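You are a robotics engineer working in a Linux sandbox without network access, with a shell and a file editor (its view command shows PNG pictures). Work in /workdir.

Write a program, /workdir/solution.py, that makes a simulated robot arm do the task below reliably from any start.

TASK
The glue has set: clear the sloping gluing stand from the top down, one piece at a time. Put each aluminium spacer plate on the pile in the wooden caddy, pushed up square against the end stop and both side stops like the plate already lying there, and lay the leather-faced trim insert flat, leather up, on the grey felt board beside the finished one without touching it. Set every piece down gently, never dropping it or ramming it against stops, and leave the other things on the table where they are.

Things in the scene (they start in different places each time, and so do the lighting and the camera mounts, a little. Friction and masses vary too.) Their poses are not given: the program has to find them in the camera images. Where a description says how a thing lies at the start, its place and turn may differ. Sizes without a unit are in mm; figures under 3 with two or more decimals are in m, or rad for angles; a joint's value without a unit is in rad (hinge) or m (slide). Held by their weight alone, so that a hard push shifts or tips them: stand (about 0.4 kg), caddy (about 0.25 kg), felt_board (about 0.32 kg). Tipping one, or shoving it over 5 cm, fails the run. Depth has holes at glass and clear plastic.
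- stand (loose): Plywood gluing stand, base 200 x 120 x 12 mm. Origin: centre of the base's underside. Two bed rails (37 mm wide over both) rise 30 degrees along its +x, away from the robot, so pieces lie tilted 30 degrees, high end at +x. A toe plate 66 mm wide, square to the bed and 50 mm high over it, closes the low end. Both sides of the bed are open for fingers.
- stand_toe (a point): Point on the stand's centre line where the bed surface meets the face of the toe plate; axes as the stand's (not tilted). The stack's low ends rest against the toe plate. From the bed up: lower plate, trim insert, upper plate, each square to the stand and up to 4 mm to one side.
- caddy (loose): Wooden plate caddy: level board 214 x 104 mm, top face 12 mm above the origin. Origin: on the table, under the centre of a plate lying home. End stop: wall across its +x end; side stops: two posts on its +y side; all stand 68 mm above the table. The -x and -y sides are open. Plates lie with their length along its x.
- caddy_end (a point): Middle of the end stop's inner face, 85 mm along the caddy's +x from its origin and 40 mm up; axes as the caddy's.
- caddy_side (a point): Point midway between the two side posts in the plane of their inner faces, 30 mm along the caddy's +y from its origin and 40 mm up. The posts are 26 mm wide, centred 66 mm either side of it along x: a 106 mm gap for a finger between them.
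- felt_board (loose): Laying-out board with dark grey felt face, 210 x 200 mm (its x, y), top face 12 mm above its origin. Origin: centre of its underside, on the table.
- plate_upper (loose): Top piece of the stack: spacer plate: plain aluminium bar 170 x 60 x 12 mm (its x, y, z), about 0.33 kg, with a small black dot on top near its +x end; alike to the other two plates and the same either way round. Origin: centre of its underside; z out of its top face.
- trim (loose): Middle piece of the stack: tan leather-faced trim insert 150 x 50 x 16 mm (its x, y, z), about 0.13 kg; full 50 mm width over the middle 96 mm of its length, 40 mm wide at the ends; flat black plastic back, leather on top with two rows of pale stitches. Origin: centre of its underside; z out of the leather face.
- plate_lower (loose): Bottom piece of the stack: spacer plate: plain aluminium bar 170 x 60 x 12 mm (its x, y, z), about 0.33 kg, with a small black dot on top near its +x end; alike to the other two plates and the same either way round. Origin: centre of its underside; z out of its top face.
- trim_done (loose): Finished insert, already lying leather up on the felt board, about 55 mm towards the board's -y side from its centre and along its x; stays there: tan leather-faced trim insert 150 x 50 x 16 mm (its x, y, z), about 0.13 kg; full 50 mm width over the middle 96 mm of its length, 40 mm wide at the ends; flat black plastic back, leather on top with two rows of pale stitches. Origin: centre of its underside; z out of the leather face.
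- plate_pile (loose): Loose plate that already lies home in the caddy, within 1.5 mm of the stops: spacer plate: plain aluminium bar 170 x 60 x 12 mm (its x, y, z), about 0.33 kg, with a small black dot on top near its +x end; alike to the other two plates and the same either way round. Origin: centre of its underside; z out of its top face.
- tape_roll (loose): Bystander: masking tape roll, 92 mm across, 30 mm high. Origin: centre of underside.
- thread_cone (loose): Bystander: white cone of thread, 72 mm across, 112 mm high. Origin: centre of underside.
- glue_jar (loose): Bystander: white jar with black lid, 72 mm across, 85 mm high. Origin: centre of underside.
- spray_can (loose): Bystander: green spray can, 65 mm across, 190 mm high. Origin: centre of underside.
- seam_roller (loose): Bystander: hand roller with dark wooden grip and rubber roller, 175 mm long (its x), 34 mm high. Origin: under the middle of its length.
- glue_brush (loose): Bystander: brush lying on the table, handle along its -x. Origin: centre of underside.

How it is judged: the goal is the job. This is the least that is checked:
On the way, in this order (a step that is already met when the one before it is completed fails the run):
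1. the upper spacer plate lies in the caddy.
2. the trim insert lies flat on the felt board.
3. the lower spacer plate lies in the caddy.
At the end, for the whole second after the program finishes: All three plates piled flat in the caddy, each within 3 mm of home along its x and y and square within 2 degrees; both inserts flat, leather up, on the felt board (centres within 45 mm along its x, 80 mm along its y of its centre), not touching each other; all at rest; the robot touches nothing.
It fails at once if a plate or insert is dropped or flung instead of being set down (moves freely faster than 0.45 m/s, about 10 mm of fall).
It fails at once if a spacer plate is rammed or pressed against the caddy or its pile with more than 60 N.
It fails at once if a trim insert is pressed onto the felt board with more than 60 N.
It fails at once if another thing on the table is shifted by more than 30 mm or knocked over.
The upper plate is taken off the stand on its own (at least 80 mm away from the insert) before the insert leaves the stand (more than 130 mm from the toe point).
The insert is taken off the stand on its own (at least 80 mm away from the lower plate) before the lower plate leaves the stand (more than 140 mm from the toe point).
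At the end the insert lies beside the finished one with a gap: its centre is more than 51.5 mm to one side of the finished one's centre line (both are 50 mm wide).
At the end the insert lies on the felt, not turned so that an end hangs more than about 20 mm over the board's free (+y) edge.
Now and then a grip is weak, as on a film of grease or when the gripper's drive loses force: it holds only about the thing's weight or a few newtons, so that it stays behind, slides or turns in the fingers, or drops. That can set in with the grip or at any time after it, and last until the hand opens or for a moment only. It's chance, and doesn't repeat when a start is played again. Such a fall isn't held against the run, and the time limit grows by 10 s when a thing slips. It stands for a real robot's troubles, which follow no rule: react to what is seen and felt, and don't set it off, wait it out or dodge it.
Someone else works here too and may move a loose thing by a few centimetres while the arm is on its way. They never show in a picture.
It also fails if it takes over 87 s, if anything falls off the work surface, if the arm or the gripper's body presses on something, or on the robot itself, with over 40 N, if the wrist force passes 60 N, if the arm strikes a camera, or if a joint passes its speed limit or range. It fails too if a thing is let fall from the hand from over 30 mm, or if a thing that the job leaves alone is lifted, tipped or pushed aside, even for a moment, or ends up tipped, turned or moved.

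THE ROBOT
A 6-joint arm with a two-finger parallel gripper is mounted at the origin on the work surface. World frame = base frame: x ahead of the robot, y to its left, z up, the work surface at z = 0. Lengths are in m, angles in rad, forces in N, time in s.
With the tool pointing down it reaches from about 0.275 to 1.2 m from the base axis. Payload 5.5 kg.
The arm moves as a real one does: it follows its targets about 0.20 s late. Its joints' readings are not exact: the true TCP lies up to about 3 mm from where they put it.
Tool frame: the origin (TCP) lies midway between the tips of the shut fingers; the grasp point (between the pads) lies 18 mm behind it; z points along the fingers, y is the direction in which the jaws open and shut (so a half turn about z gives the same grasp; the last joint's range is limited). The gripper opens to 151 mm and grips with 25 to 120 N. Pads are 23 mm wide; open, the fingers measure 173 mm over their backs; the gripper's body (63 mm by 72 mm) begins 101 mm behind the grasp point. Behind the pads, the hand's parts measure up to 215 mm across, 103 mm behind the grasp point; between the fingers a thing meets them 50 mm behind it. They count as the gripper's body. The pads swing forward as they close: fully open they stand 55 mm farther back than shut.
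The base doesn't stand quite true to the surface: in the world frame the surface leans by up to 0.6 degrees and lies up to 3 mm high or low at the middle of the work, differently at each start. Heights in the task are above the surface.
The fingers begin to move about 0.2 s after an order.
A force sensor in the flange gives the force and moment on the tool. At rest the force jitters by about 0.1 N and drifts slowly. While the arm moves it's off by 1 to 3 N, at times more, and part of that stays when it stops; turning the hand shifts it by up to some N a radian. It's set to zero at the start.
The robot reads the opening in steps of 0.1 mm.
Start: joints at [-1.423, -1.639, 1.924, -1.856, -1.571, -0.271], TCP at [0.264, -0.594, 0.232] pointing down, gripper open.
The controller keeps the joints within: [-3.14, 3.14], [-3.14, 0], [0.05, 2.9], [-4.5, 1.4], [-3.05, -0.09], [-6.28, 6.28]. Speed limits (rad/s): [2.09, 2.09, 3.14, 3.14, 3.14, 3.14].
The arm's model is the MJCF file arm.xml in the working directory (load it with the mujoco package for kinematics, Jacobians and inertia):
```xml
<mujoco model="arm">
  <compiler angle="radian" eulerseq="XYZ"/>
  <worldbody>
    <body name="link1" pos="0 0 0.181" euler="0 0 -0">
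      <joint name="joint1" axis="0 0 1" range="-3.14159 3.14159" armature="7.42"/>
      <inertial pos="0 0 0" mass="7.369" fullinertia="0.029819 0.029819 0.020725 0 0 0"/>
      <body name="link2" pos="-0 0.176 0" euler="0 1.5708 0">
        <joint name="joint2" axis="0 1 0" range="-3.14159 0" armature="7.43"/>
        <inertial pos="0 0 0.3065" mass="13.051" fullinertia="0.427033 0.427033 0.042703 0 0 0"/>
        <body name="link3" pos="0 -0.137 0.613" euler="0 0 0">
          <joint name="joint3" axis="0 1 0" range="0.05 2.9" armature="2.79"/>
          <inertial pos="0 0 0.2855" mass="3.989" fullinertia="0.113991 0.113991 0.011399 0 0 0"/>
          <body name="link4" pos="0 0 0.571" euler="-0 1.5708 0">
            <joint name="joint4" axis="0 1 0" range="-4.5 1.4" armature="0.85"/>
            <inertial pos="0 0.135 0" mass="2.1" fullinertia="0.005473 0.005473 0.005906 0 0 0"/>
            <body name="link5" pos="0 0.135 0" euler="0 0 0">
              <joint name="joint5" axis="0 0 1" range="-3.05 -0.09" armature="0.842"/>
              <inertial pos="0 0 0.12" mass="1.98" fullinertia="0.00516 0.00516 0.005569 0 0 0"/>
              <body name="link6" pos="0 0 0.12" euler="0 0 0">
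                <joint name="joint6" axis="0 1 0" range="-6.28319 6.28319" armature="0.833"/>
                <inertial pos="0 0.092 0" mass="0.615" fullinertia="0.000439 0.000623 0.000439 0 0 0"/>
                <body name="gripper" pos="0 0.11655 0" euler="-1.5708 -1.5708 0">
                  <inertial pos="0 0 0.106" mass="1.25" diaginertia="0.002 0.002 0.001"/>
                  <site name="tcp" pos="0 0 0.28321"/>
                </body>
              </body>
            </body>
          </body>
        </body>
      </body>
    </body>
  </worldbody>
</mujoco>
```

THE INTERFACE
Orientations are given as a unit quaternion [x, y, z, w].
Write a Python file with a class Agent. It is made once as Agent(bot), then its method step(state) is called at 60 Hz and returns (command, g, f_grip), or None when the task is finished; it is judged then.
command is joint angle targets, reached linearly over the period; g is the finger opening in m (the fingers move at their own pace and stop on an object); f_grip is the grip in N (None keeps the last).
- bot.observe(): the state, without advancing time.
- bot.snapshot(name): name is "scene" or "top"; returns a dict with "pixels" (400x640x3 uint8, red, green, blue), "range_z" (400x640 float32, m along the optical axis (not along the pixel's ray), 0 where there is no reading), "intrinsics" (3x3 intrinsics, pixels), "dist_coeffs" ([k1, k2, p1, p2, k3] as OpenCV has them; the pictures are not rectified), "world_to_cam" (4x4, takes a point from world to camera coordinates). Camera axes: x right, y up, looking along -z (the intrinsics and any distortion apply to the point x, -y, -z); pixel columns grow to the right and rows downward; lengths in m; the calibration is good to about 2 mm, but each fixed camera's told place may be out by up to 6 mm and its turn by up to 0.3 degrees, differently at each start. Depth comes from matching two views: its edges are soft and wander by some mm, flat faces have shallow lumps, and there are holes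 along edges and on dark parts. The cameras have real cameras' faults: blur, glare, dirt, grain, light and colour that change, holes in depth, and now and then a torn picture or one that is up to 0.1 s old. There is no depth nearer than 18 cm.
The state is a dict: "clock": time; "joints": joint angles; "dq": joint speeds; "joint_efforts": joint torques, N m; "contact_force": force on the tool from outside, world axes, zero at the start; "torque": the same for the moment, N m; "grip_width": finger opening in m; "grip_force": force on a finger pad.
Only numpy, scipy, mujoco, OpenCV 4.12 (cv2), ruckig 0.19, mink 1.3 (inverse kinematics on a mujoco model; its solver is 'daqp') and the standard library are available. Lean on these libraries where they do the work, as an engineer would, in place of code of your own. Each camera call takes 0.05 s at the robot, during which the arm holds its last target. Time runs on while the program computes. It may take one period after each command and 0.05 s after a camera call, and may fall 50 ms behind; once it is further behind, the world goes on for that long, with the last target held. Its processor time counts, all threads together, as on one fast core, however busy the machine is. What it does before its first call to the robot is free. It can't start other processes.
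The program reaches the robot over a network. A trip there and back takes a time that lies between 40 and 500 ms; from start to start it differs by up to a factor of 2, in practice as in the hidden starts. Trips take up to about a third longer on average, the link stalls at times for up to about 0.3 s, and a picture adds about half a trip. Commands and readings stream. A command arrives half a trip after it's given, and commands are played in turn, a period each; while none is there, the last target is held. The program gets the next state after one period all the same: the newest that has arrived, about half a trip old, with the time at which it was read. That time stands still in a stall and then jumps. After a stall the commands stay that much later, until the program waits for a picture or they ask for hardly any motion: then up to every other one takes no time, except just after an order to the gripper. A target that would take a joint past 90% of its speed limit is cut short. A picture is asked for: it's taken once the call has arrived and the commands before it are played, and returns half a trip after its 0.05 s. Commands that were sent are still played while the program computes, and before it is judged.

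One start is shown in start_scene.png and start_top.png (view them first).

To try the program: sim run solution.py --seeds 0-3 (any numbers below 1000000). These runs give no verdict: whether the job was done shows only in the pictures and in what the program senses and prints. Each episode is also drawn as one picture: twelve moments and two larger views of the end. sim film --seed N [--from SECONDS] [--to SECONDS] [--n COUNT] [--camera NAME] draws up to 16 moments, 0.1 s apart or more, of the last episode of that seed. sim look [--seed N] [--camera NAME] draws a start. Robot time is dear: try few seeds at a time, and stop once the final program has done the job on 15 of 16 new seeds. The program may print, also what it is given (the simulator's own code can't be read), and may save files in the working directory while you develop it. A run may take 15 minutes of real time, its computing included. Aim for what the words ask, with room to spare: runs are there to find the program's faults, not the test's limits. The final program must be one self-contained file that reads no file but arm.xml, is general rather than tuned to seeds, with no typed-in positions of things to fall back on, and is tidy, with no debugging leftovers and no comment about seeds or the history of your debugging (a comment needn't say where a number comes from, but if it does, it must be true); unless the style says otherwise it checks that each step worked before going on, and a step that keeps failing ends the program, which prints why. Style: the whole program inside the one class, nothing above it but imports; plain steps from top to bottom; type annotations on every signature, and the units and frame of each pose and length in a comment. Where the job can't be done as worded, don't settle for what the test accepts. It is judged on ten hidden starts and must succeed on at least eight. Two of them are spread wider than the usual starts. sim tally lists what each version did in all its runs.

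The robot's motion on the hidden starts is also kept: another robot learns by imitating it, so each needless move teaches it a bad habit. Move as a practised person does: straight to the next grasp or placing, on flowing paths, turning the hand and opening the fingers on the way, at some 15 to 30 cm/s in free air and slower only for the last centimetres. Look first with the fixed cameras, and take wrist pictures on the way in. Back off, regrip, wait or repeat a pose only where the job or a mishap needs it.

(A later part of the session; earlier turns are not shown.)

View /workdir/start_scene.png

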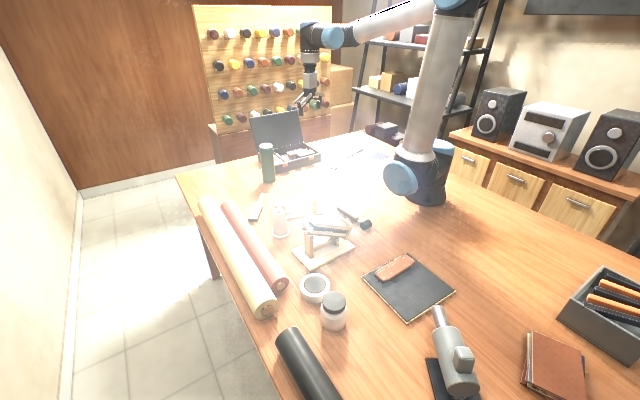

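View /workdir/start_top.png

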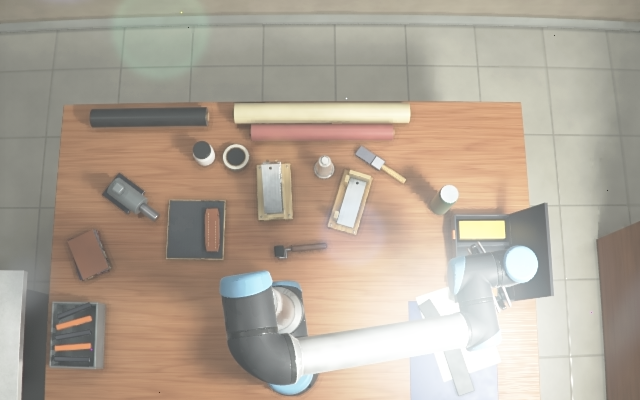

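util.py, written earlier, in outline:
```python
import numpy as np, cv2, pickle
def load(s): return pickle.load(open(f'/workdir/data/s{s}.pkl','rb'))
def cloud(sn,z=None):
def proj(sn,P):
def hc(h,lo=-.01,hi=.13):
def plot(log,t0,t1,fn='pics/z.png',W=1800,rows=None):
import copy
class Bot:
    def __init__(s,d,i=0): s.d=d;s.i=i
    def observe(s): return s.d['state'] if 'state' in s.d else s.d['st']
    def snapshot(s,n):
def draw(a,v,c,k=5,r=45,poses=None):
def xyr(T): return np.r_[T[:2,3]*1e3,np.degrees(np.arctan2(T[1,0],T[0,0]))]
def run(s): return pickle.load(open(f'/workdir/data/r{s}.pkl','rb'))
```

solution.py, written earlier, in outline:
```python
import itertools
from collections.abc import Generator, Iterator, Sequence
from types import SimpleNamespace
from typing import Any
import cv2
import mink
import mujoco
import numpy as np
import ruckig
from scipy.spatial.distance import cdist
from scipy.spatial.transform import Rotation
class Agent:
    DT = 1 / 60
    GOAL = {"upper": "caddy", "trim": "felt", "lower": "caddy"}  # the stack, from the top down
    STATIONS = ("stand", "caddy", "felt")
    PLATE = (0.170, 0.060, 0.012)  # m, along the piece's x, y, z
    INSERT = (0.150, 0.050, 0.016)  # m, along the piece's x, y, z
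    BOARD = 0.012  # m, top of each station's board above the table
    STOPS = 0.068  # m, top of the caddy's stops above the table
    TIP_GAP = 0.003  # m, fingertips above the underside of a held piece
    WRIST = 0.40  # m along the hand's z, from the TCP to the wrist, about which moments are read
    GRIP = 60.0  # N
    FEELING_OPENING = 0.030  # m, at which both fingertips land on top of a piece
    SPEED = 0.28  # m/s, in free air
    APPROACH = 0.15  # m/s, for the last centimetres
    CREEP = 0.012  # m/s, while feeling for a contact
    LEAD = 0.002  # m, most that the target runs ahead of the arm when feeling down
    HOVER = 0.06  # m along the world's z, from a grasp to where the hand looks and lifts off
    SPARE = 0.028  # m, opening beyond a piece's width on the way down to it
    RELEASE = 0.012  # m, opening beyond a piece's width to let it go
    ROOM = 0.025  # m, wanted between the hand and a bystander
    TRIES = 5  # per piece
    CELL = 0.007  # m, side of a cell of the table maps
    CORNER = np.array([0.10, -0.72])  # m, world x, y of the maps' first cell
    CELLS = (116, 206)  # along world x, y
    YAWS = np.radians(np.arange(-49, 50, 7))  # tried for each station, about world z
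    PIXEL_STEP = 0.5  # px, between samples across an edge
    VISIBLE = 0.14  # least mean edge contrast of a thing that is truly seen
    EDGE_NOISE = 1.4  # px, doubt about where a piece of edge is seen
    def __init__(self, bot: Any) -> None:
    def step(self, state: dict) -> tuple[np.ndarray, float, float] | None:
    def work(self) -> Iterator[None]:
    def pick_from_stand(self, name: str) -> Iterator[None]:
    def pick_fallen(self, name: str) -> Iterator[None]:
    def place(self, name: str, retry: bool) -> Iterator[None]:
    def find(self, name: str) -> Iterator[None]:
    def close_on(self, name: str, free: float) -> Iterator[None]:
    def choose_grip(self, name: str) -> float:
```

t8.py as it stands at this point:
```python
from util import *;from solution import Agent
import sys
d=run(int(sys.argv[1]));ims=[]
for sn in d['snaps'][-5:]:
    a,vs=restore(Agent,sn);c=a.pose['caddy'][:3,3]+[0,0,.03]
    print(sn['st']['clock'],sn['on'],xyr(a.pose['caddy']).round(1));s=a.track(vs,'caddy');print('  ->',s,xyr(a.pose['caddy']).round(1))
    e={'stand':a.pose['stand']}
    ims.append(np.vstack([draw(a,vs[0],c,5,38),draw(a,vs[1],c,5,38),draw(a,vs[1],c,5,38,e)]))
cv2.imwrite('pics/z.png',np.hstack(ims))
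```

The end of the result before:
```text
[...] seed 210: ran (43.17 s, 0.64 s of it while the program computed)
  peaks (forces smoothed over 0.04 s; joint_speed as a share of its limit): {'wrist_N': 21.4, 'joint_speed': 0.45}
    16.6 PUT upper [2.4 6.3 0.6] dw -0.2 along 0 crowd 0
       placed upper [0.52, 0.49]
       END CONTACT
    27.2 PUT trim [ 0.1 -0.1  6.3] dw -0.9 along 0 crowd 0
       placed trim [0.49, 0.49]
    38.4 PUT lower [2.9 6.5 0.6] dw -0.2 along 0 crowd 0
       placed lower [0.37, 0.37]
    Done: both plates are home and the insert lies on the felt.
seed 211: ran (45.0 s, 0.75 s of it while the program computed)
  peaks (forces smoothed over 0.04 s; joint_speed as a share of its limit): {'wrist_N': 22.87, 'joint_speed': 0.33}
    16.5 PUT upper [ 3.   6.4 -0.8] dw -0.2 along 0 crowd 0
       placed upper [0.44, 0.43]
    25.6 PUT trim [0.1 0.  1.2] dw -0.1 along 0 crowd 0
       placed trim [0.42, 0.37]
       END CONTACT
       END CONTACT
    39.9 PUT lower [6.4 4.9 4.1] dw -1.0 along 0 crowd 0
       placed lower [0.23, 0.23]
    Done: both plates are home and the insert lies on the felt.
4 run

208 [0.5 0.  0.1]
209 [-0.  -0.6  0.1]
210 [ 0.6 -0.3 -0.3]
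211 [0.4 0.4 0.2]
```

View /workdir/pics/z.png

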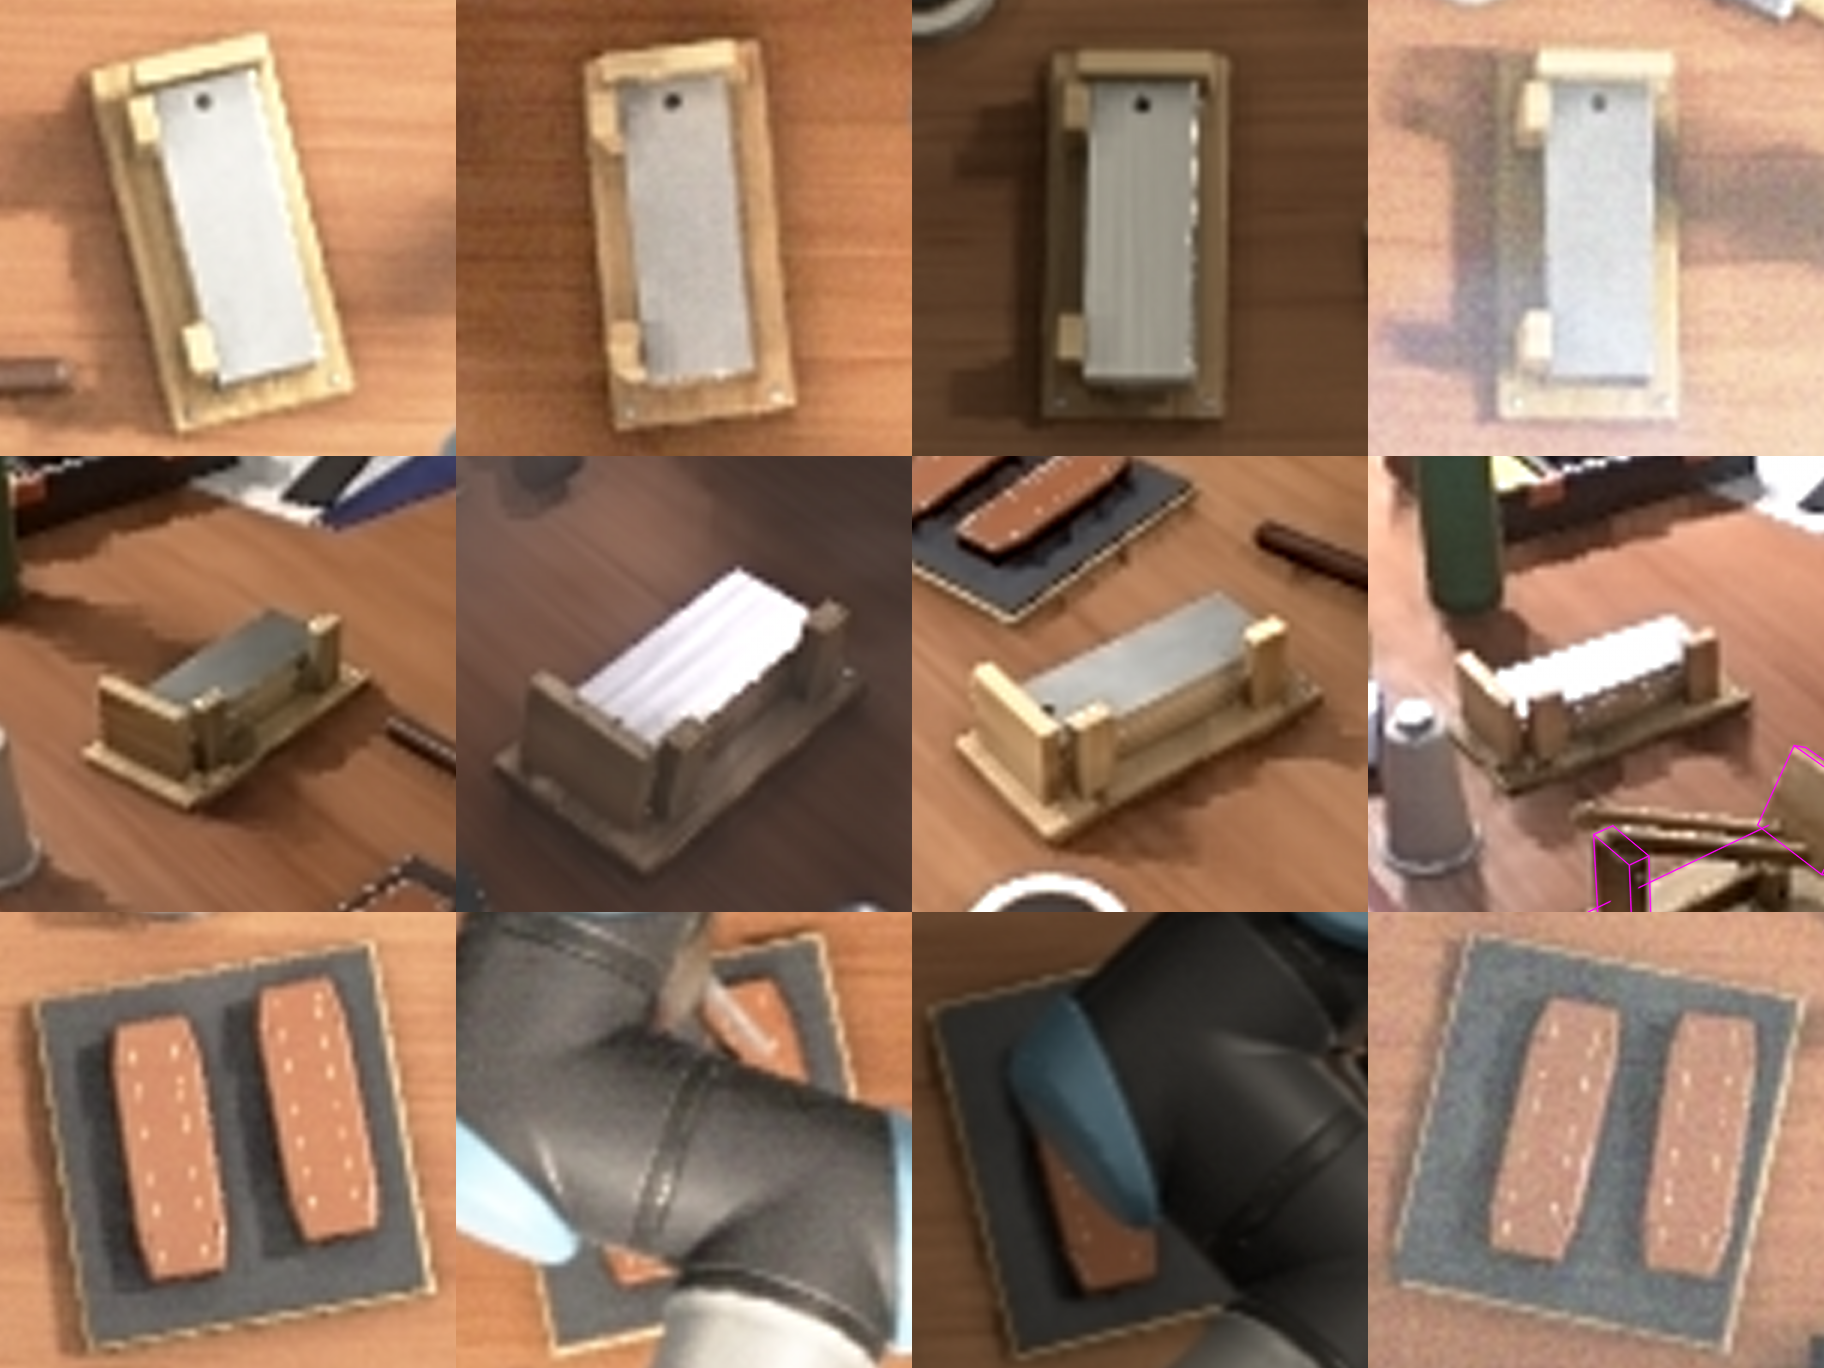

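```bash
cd /workdir && sim run solution.py --seeds 212-215
```

```text
seed 212: ran (39.28 s, 0.88 s of it while the program computed)
  peaks (forces smoothed over 0.04 s; joint_speed as a share of its limit): {'wrist_N': 18.08, 'joint_speed': 0.38}
  printed:
    Done: both plates are home and the insert lies on the felt.
seed 213: ran (37.94 s, 0.71 s of it while the program computed)
  peaks (forces smoothed over 0.04 s; joint_speed as a share of its limit): {'wrist_N': 26.15, 'joint_speed': 0.54}
  printed:
    Done: both plates are home and the insert lies on the felt.
seed 214: ran (40.53 s, 0.62 s of it while the program computed)
  peaks (forces smoothed over 0.04 s; joint_speed as a share of its limit): {'wrist_N': 15.73, 'joint_speed': 0.45}
  printed:
    Done: both plates are home and the insert lies on the felt.
seed 215: ran (41.19 s, 1.12 s of it while the program computed)
  peaks (forces smoothed over 0.04 s; joint_speed as a share of its limit): {'wrist_N': 21.1, 'joint_speed': 0.46}
  printed:
    Trouble with the lower piece: the lower piece has not stayed in its place
    Done: both plates are home and the insert lies on the felt.
seed 212 drawn, picture: /workdir/pics/film_115_212.png
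seed 213 drawn, picture: /workdir/pics/film_115_213.png
seed 214 drawn, picture: /workdir/pics/film_115_214.png
seed 215 drawn, picture: /workdir/pics/film_115_215.png
4 run
```

View /workdir/pics/film_115_215.png

```bash
cd /workdir && sim run solution.py --seeds 216-219
```

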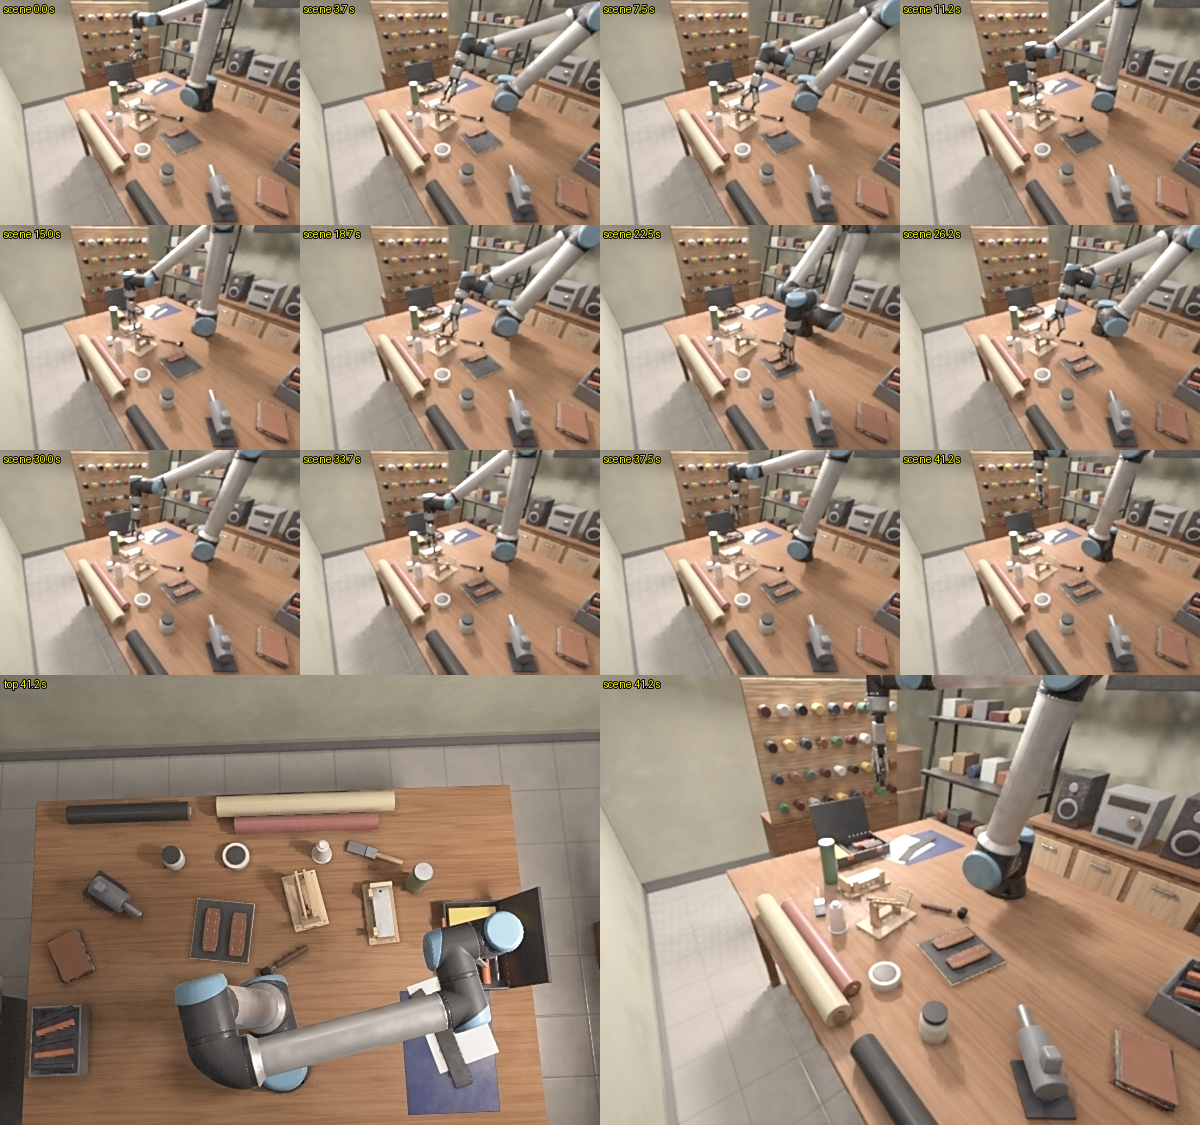

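```text
seed 216: ran (39.61 s, 0.61 s of it while the program computed)
  peaks (forces smoothed over 0.04 s; joint_speed as a share of its limit): {'wrist_N': 19.32, 'joint_speed': 0.42}
  printed:
    Done: both plates are home and the insert lies on the felt.
seed 217: ran (37.27 s, 0.52 s of it while the program computed)
  peaks (forces smoothed over 0.04 s; joint_speed as a share of its limit): {'wrist_N': 20.27, 'joint_speed': 0.43}
  printed:
    Done: both plates are home and the insert lies on the felt.
seed 218: ran (43.68 s, 0.55 s of it while the program computed)
  peaks (forces smoothed over 0.04 s; joint_speed as a share of its limit): {'wrist_N': 18.91, 'joint_speed': 0.4}
  printed:
    Done: both plates are home and the insert lies on the felt.
seed 219: ran (38.77 s, 0.54 s of it while the program computed)
  peaks (forces smoothed over 0.04 s; joint_speed as a share of its limit): {'wrist_N': 21.48, 'joint_speed': 0.55}
  printed:
    Done: both plates are home and the insert lies on the felt.
seed 216 drawn, picture: /workdir/pics/film_119_216.png
seed 217 drawn, picture: /workdir/pics/film_119_217.png
seed 218 drawn, picture: /workdir/pics/film_119_218.png
seed 219 drawn, picture: /workdir/pics/film_119_219.png
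4 run
```

```bash
cd /workdir && python - <<'E'
import cv2,glob,numpy as np
R=[]
for s in range(212,220):
    im=cv2.imread(glob.glob(f'pics/film_*_{s}.png')[-1])
    R.append(cv2.resize(np.hstack([im[830:1000,130:470],im[840:1010,790:1090]]),None,fx=1.55,fy=1.55,interpolation=cv2.INTER_CUBIC))
    cv2.putText(R[-1],str(s),(5,20),0,.7,(0,255,255),2)
cv2.imwrite('pics/z.png',np.vstack([np.hstack(R[i:i+2]) for i in range(0,8,2)]))
E
md5sum solution.py; sim tally | tail -30; grep -n -i -e seed -e debug -e 'print(' solution.py; wc -l solution.py
```

View /workdir/pics/z.png

```text
7514e40654772e10d5e48c641e64cea5  solution.py
versions 1-5: 26 runs
version 6, dev.py: 8 runs, on seeds 5,9-15; peak wrist force 22 N, highest fall 1 mm, largest shift of a thing to be left alone 3 mm
version 7, dev.py: 4 runs, on seeds 16-19; peak wrist force 25 N, highest fall 0 mm, largest shift of a thing to be left alone 3 mm
version 8, mis.py: 4 runs, on seeds 20-23; peak wrist force 63 N, highest fall 5 mm, largest shift of a thing to be left alone 2 mm
version 9, mis.py: 4 runs, on seeds 21-22,24-25; peak wrist force 31 N, highest fall 3 mm, largest shift of a thing to be left alone 3 mm
version 10, sv.py: 40 runs, on seeds 100-139; peak wrist force 0 N, highest fall 0 mm, largest shift of a thing to be left alone 0 mm
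version 11, mis.py: 4 runs, on seeds 26-29; peak wrist force 28 N, highest fall 2 mm, largest shift of a thing to be left alone 4 mm
version 12, mis.py: 4 runs, on seeds 30-33; peak wrist force 26 N, highest fall 1 mm, largest shift of a thing to be left alone 4 mm
version 13, mis.py: 3 runs, on seeds 30-31,33; peak wrist force 29 N, highest fall 0 mm, largest shift of a thing to be left alone 4 mm
version 14, mis.py: 2 runs, on seeds 26,30; peak wrist force 31 N, highest fall 0 mm, largest shift of a thing to be left alone 2 mm
version 15, dev.py: 4 runs, on seeds 200-203; peak wrist force 60 N, highest fall 0 mm, largest shift of a thing to be left alone 3 mm
version 16, dev.py: 8 runs, on seeds 204-211; peak wrist force 25 N, highest fall 0 mm, largest shift of a thing to be left alone 3 mm
version 17, solution.py as it stands: 8 runs, on seeds 212-219; peak wrist force 26 N, highest fall 0 mm, largest shift of a thing to be left alone 3 mm
97:            print(f"Stopped: {reason}")
117:                    print("Done: both plates are home and the insert lies on the felt.")
130:                print(f"Trouble with the {name} piece: {trouble}")
1176 solution.py
```

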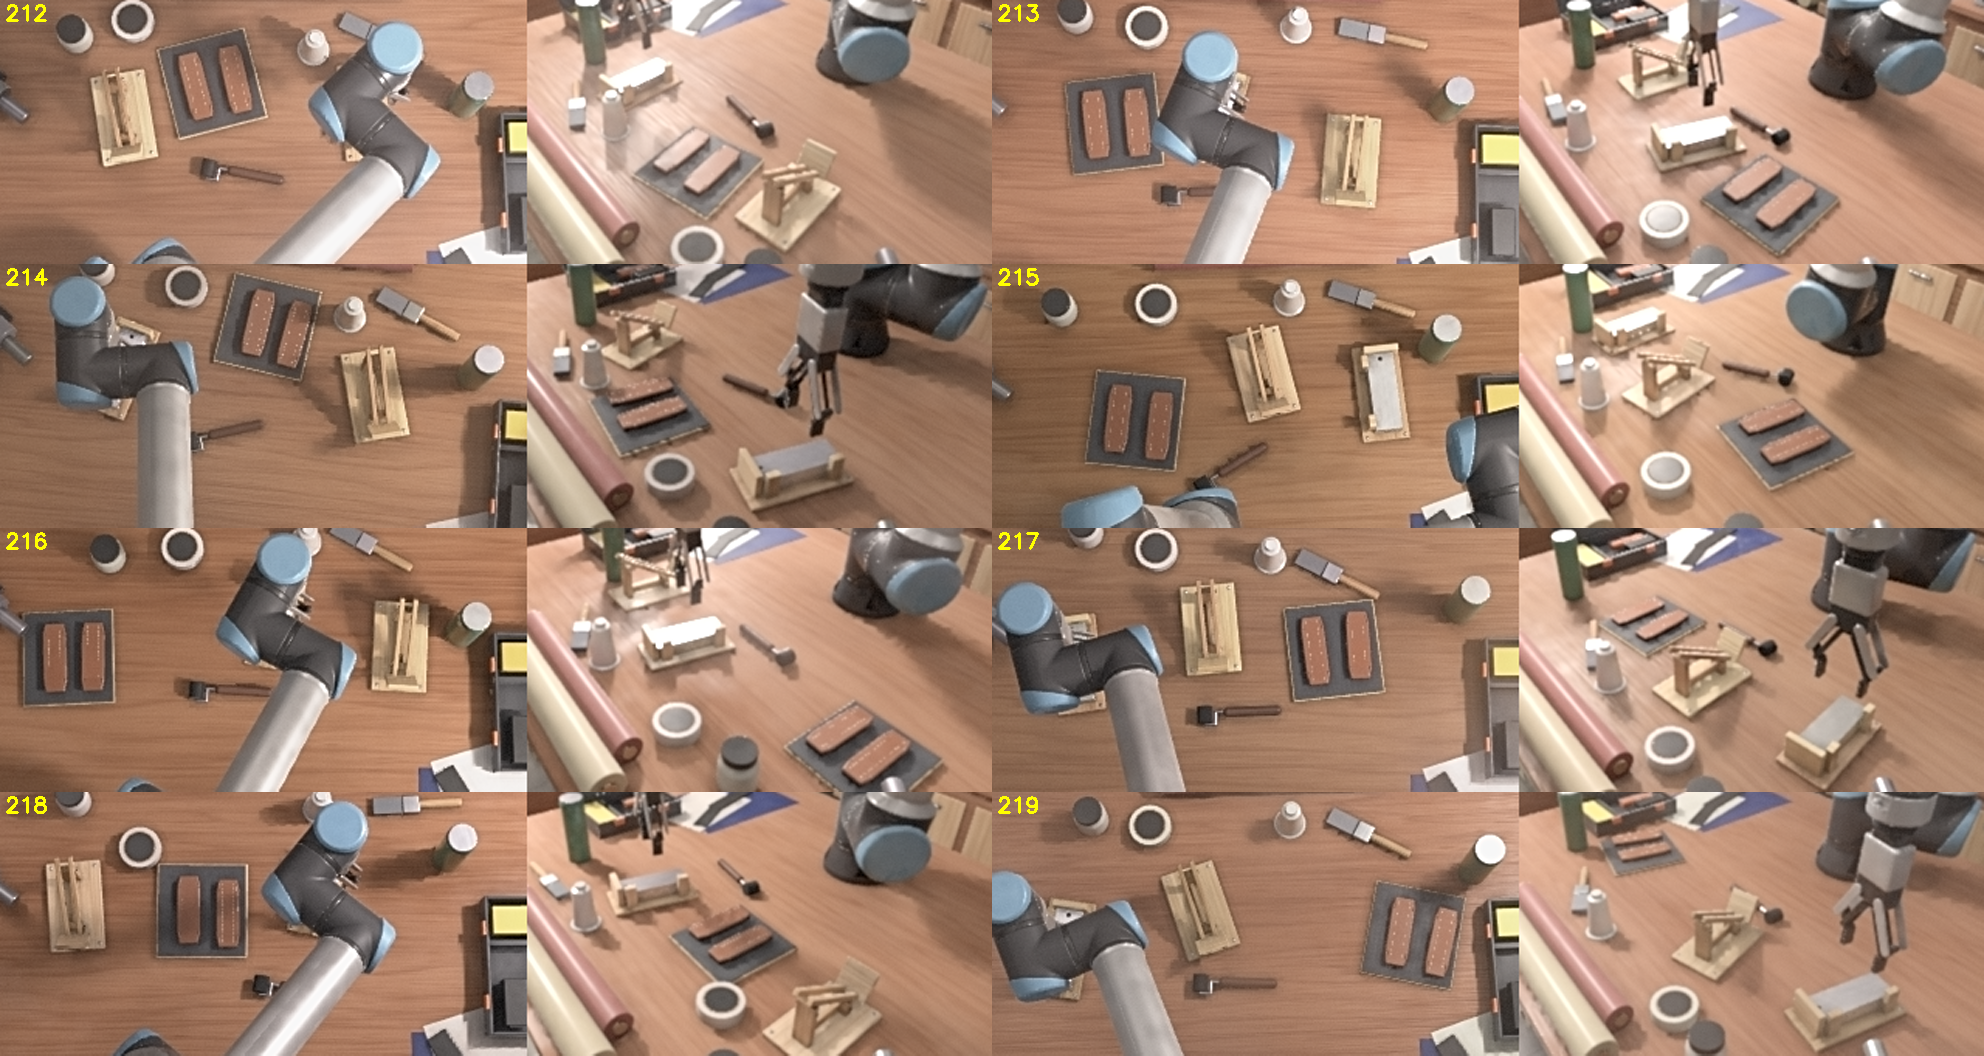

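```bash
cd /workdir && export OPENBLAS_NUM_THREADS=1; wc -l v_before.py solution.py; grep -o '    def [a-z_]*' solution.py | sort | uniq -d; awk 'length>120' solution.py | wc -l; python - <<'E'
from util import *;from solution import Agent
np.set_printoptions(precision=1,suppress=True)
for s in range(204,212):
    d=run(s);p0=d['snaps'][1]['pose'];a,vs=restore(Agent,d['snaps'][-1]);o=[]
    for st in a.STATIONS:
        a.track(vs,st);o+=[st,xyr(np.linalg.inv(p0[st])@a.pose[st])]
    print(s,*o)
E
sed -n 132,232p solution.py
```

```text
  1156 v_before.py
  1176 solution.py
  2332 total
0
204 stand [1.7 0.5 0.3] caddy [ 5.8  6.4 -1.2] felt [ 0.1  2.  -0. ]
205 stand [ 1.9 -0.5  0.8] caddy [6.6 4.  0.2] felt [-0.1 -0.5  0.2]
206 stand [1.5 0.3 0.1] caddy [ 8.   3.  -0.2] felt [-0.2  0.2  0.1]
207 stand [ 1.9 -0.7  0.2] caddy [ 5.3  7.  -0.8] felt [ 0.4 -0.8  0.1]
208 stand [ 2.1 -0.1  0.2] caddy [ 6.   3.2 -0.2] felt [ 0.2 -0.6  0. ]
209 stand [  0.5 -12.7  -7.9] caddy [5.8 5.3 0.9] felt [ 0.8  0.1 -0. ]
210 stand [ 2.2 -0.1  0.3] caddy [ 6.4  4.8 -0.3] felt [0.3 0.1 0.5]
211 stand [ 2.4 -0.2 -0.1] caddy [ 4.8  4.9 -1.1] felt [-0.1 -1.   0.3]
                if failures[name] >= self.TRIES:
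                    raise RuntimeError(f"the {name} piece failed {self.TRIES} times") from trouble
                retry = self.held is not None
                if self.on[name] == "loose":
                    self.on[name], self.pose[name] = "lost", self.lost_at
                if not self.held:
                    yield from self.open_to(self.size(name)[1] + 0.016, self.size(name)[1] + 0.008)

    def pick_from_stand(self, name: str) -> Iterator[None]:
        """Grips the top piece of the stack."""
        wide = self.choose_grip(name)  # m, opening
        must_feel = self.stack_rise is None

        # Go to just above the piece and see where it lies by now.
        hover = self.raised(self.grasp_pose(name), self.HOVER)
        yield from self.travel(hover, self.FEELING_OPENING if must_feel else wide)
        views = self.look()
        self.check_placed(views)
        self.track(views, "stand")
        self.track_piece(views, name)
        free = self.wrench()[2]  # N, upward, with nothing touched

        # The first time, feel how high the stack lies: the pieces are too thin to grip by sight alone.
        if must_feel:
            self.stack_rise = yield from self.feel_top(name)
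            yield from self.open_to(wide, self.size(name)[1] + 0.010)
        yield from self.move([self.grasp_pose(name)], self.APPROACH, free)
        yield from self.close_on(name, free)

    def pick_fallen(self, name: str) -> Iterator[None]:
        """Grips a piece where it has come to lie after a mishap."""
        wide = self.choose_grip(name)  # m, opening
        shift = self.way_clear(name, wide)  # m, world x, y
        yield from self.travel(self.raised(self.grasp_pose(name), self.HOVER), self.FEELING_OPENING)
        free = (yield from self.settle())[2]
        rise = yield from self.feel_top(name)
        self.pose[name] = self.pose[name] @ self.frame(z=rise)

        # If it lies hard against something, draw it away under the fingertips.
        if shift.any():
            wide = self.size(name)[1] + self.SPARE
            for step in np.diff(np.linspace(0, shift, int(np.linalg.norm(shift) / (0.025 * self.DT))), axis=0):
                ease = np.clip((self.wrench()[2] - free - 9.0) * 2e-6, -3e-5, 3e-5)  # m a period, to press with 9 N
                self.target = self.frame(*step, ease) @ self.target
                yield
            self.pose[name] = self.frame(*shift) @ self.pose[name]
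            self.target = self.raised(self.target, 0.002)
        yield from self.open_to(wide, wide - 0.004)

        # What lies beside it is not known for sure, so the fingers feel their way down.
        grasp = self.grasp_pose(name)
        yield from self.move([self.raised(grasp, self.target[2, 3] - grasp[2, 3])])
        if (yield from self.feel_down(free + 6.0, self.target[2, 3] - grasp[2, 3])):
            raise RuntimeError("there is no room for a finger beside it")
        yield from self.close_on(name, free)

    def place(self, name: str, retry: bool) -> Iterator[None]:
        """Puts the held piece in its place and lets go; `retry` says that the last attempt failed."""
        station = self.GOAL[name]

        # Carry it to just above its place; see whether that has moved and how the piece is held.
        yield from self.travel(self.above_home(name), self.opening)
        views = self.look()
        self.check_grip()
        self.track_held(views)
        if self.track(views, station) < self.VISIBLE:  # the arm hides it from one camera, glare from the other
            yield from self.step_aside(self.pose[station])
            self.track(self.look(), station)
            yield from self.travel(self.above_home(name), self.opening)
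            yield from self.settle()
        hanging = self.wrench()[2]  # N, upward, with the piece hanging free

        # Come down slanting towards the stops. A piece that has slid in the fingers hangs lower, and maybe askew.
        home = self.home(name)
        doubtful = retry or self.has_slid() or self.last_rest[0] == "loose"  # it may be held off its middle
        gap = 0.0 if station == "felt" else 0.016 if doubtful else 0.011  # m, to the stops along the caddy's x and y
        clearance = 0.018 if self.has_slid() else 0.011  # m, along the piece's z
        start = home @ self.frame(-gap, -gap, clearance) @ np.linalg.inv(self.hold)
        yield from self.move([self.above_home(name), start], self.APPROACH, hanging)
        rest = yield from self.settle()

        # Push a plate over against the stops, clear of the pile; one that may be askew is first pressed level on it.
        if station == "caddy":
            if self.has_slid() or retry or rest[2] - hanging > 2.0:
                yield from self.set_down(home, rest, retry)
                yield from self.move([self.raised(self.target, 0.007)])
                rest = yield from self.settle()
            yield from self.feel_stops(home, rest, gap + (0.030 if doubtful else 0.018))

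        # Lower it until it lies flat, and let go.
        yield from self.set_down(home, rest, retry)
        self.pose[name], self.on[name], self.unchecked, self.held = home, station, name, None
        yield from self.open_to(self.size(name)[1] + self.RELEASE, self.size(name)[1] + 0.007)

    def find(self, name: str) -> Iterator[None]:
        """Looks for a piece that has fallen."""
        spot = self.lost_at = self.pose.pop(name)
        yield from self.step_aside(spot)
        views = self.look()
        for station in self.STATIONS:
            self.track(views, station)
```

```bash
cd /workdir && export OPENBLAS_NUM_THREADS=1; python - <<'E'
from util import *;from solution import Agent
d=run(209);p0=d['snaps'][1]['pose']['stand'];ims=[]
for sn in (d['snaps'][1],d['snaps'][-2],d['snaps'][-1]):
    a,vs=restore(Agent,sn);ims.append(np.vstack([draw(a,v,p0[:3,3]+[0,0,.04],5,42,{'stand':p0}) for v in vs]))
cv2.imwrite('pics/z.png',np.hstack(ims))
E
```

View /workdir/pics/z.png

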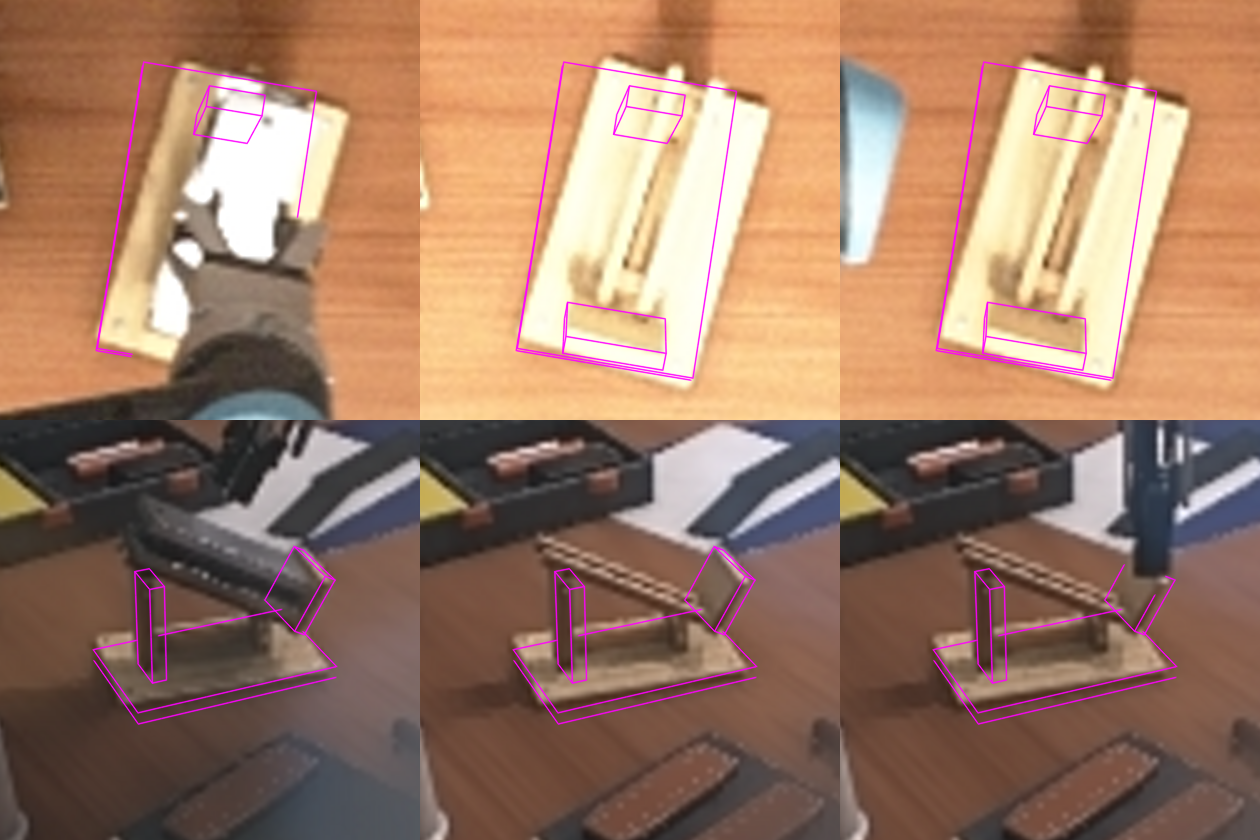

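```bash
cd /workdir && export OPENBLAS_NUM_THREADS=1; python - <<'E'
from util import *;from solution import Agent
d=run(209);p0=d['snaps'][1]['pose']['stand'];ims=[]
for i in (0,1):
    sn=dict(d['snaps'][1]);sn.update({k:d['snaps'][i][k] for k in('top','scene','st')})
    a,vs=restore(Agent,sn);ims.append(np.vstack([draw(a,v,p0[:3,3]+[0,0,.04],5,42,{'stand':p0}) for v in vs]))
cv2.imwrite('pics/z.png',np.hstack(ims))
E
sed -n '/seed 209:/,/seed 210:/p' log.txt | grep 'track stand' | cut -c1-70
```

View /workdir/pics/z.png

```text
    2.9 track stand [ -0.6 -12. ] -7.9 [0.14, 0.31, 0.31, 0.15, 0.27, 
    18.5 track stand [ 0.7 -0. ] 0.1 [0.29]
    27.6 track stand [1.3 0.8] -0.0 [0.29]
```

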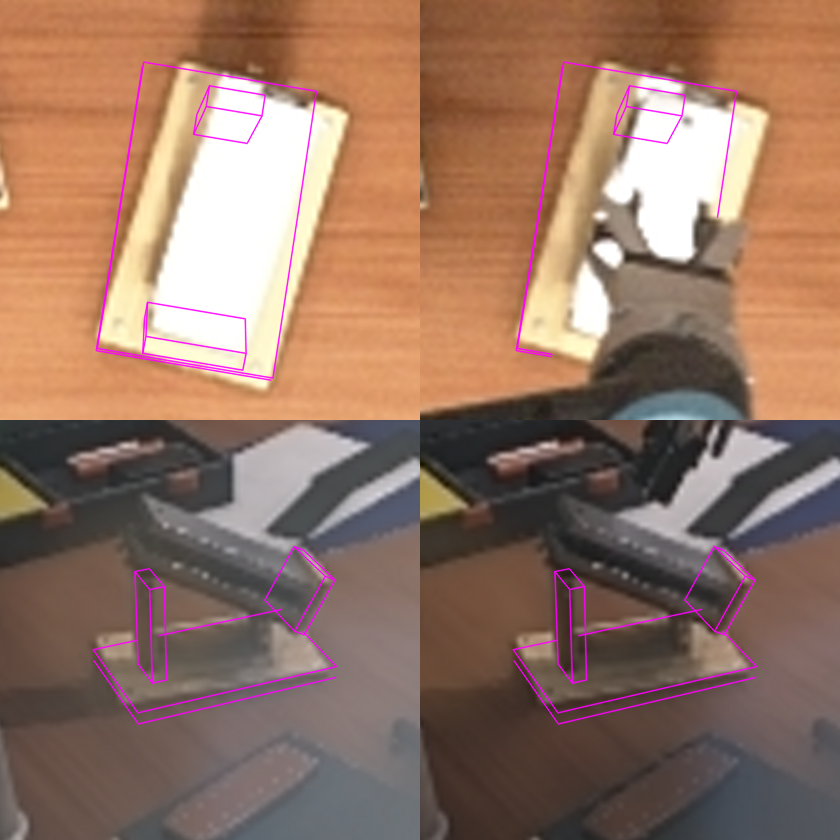

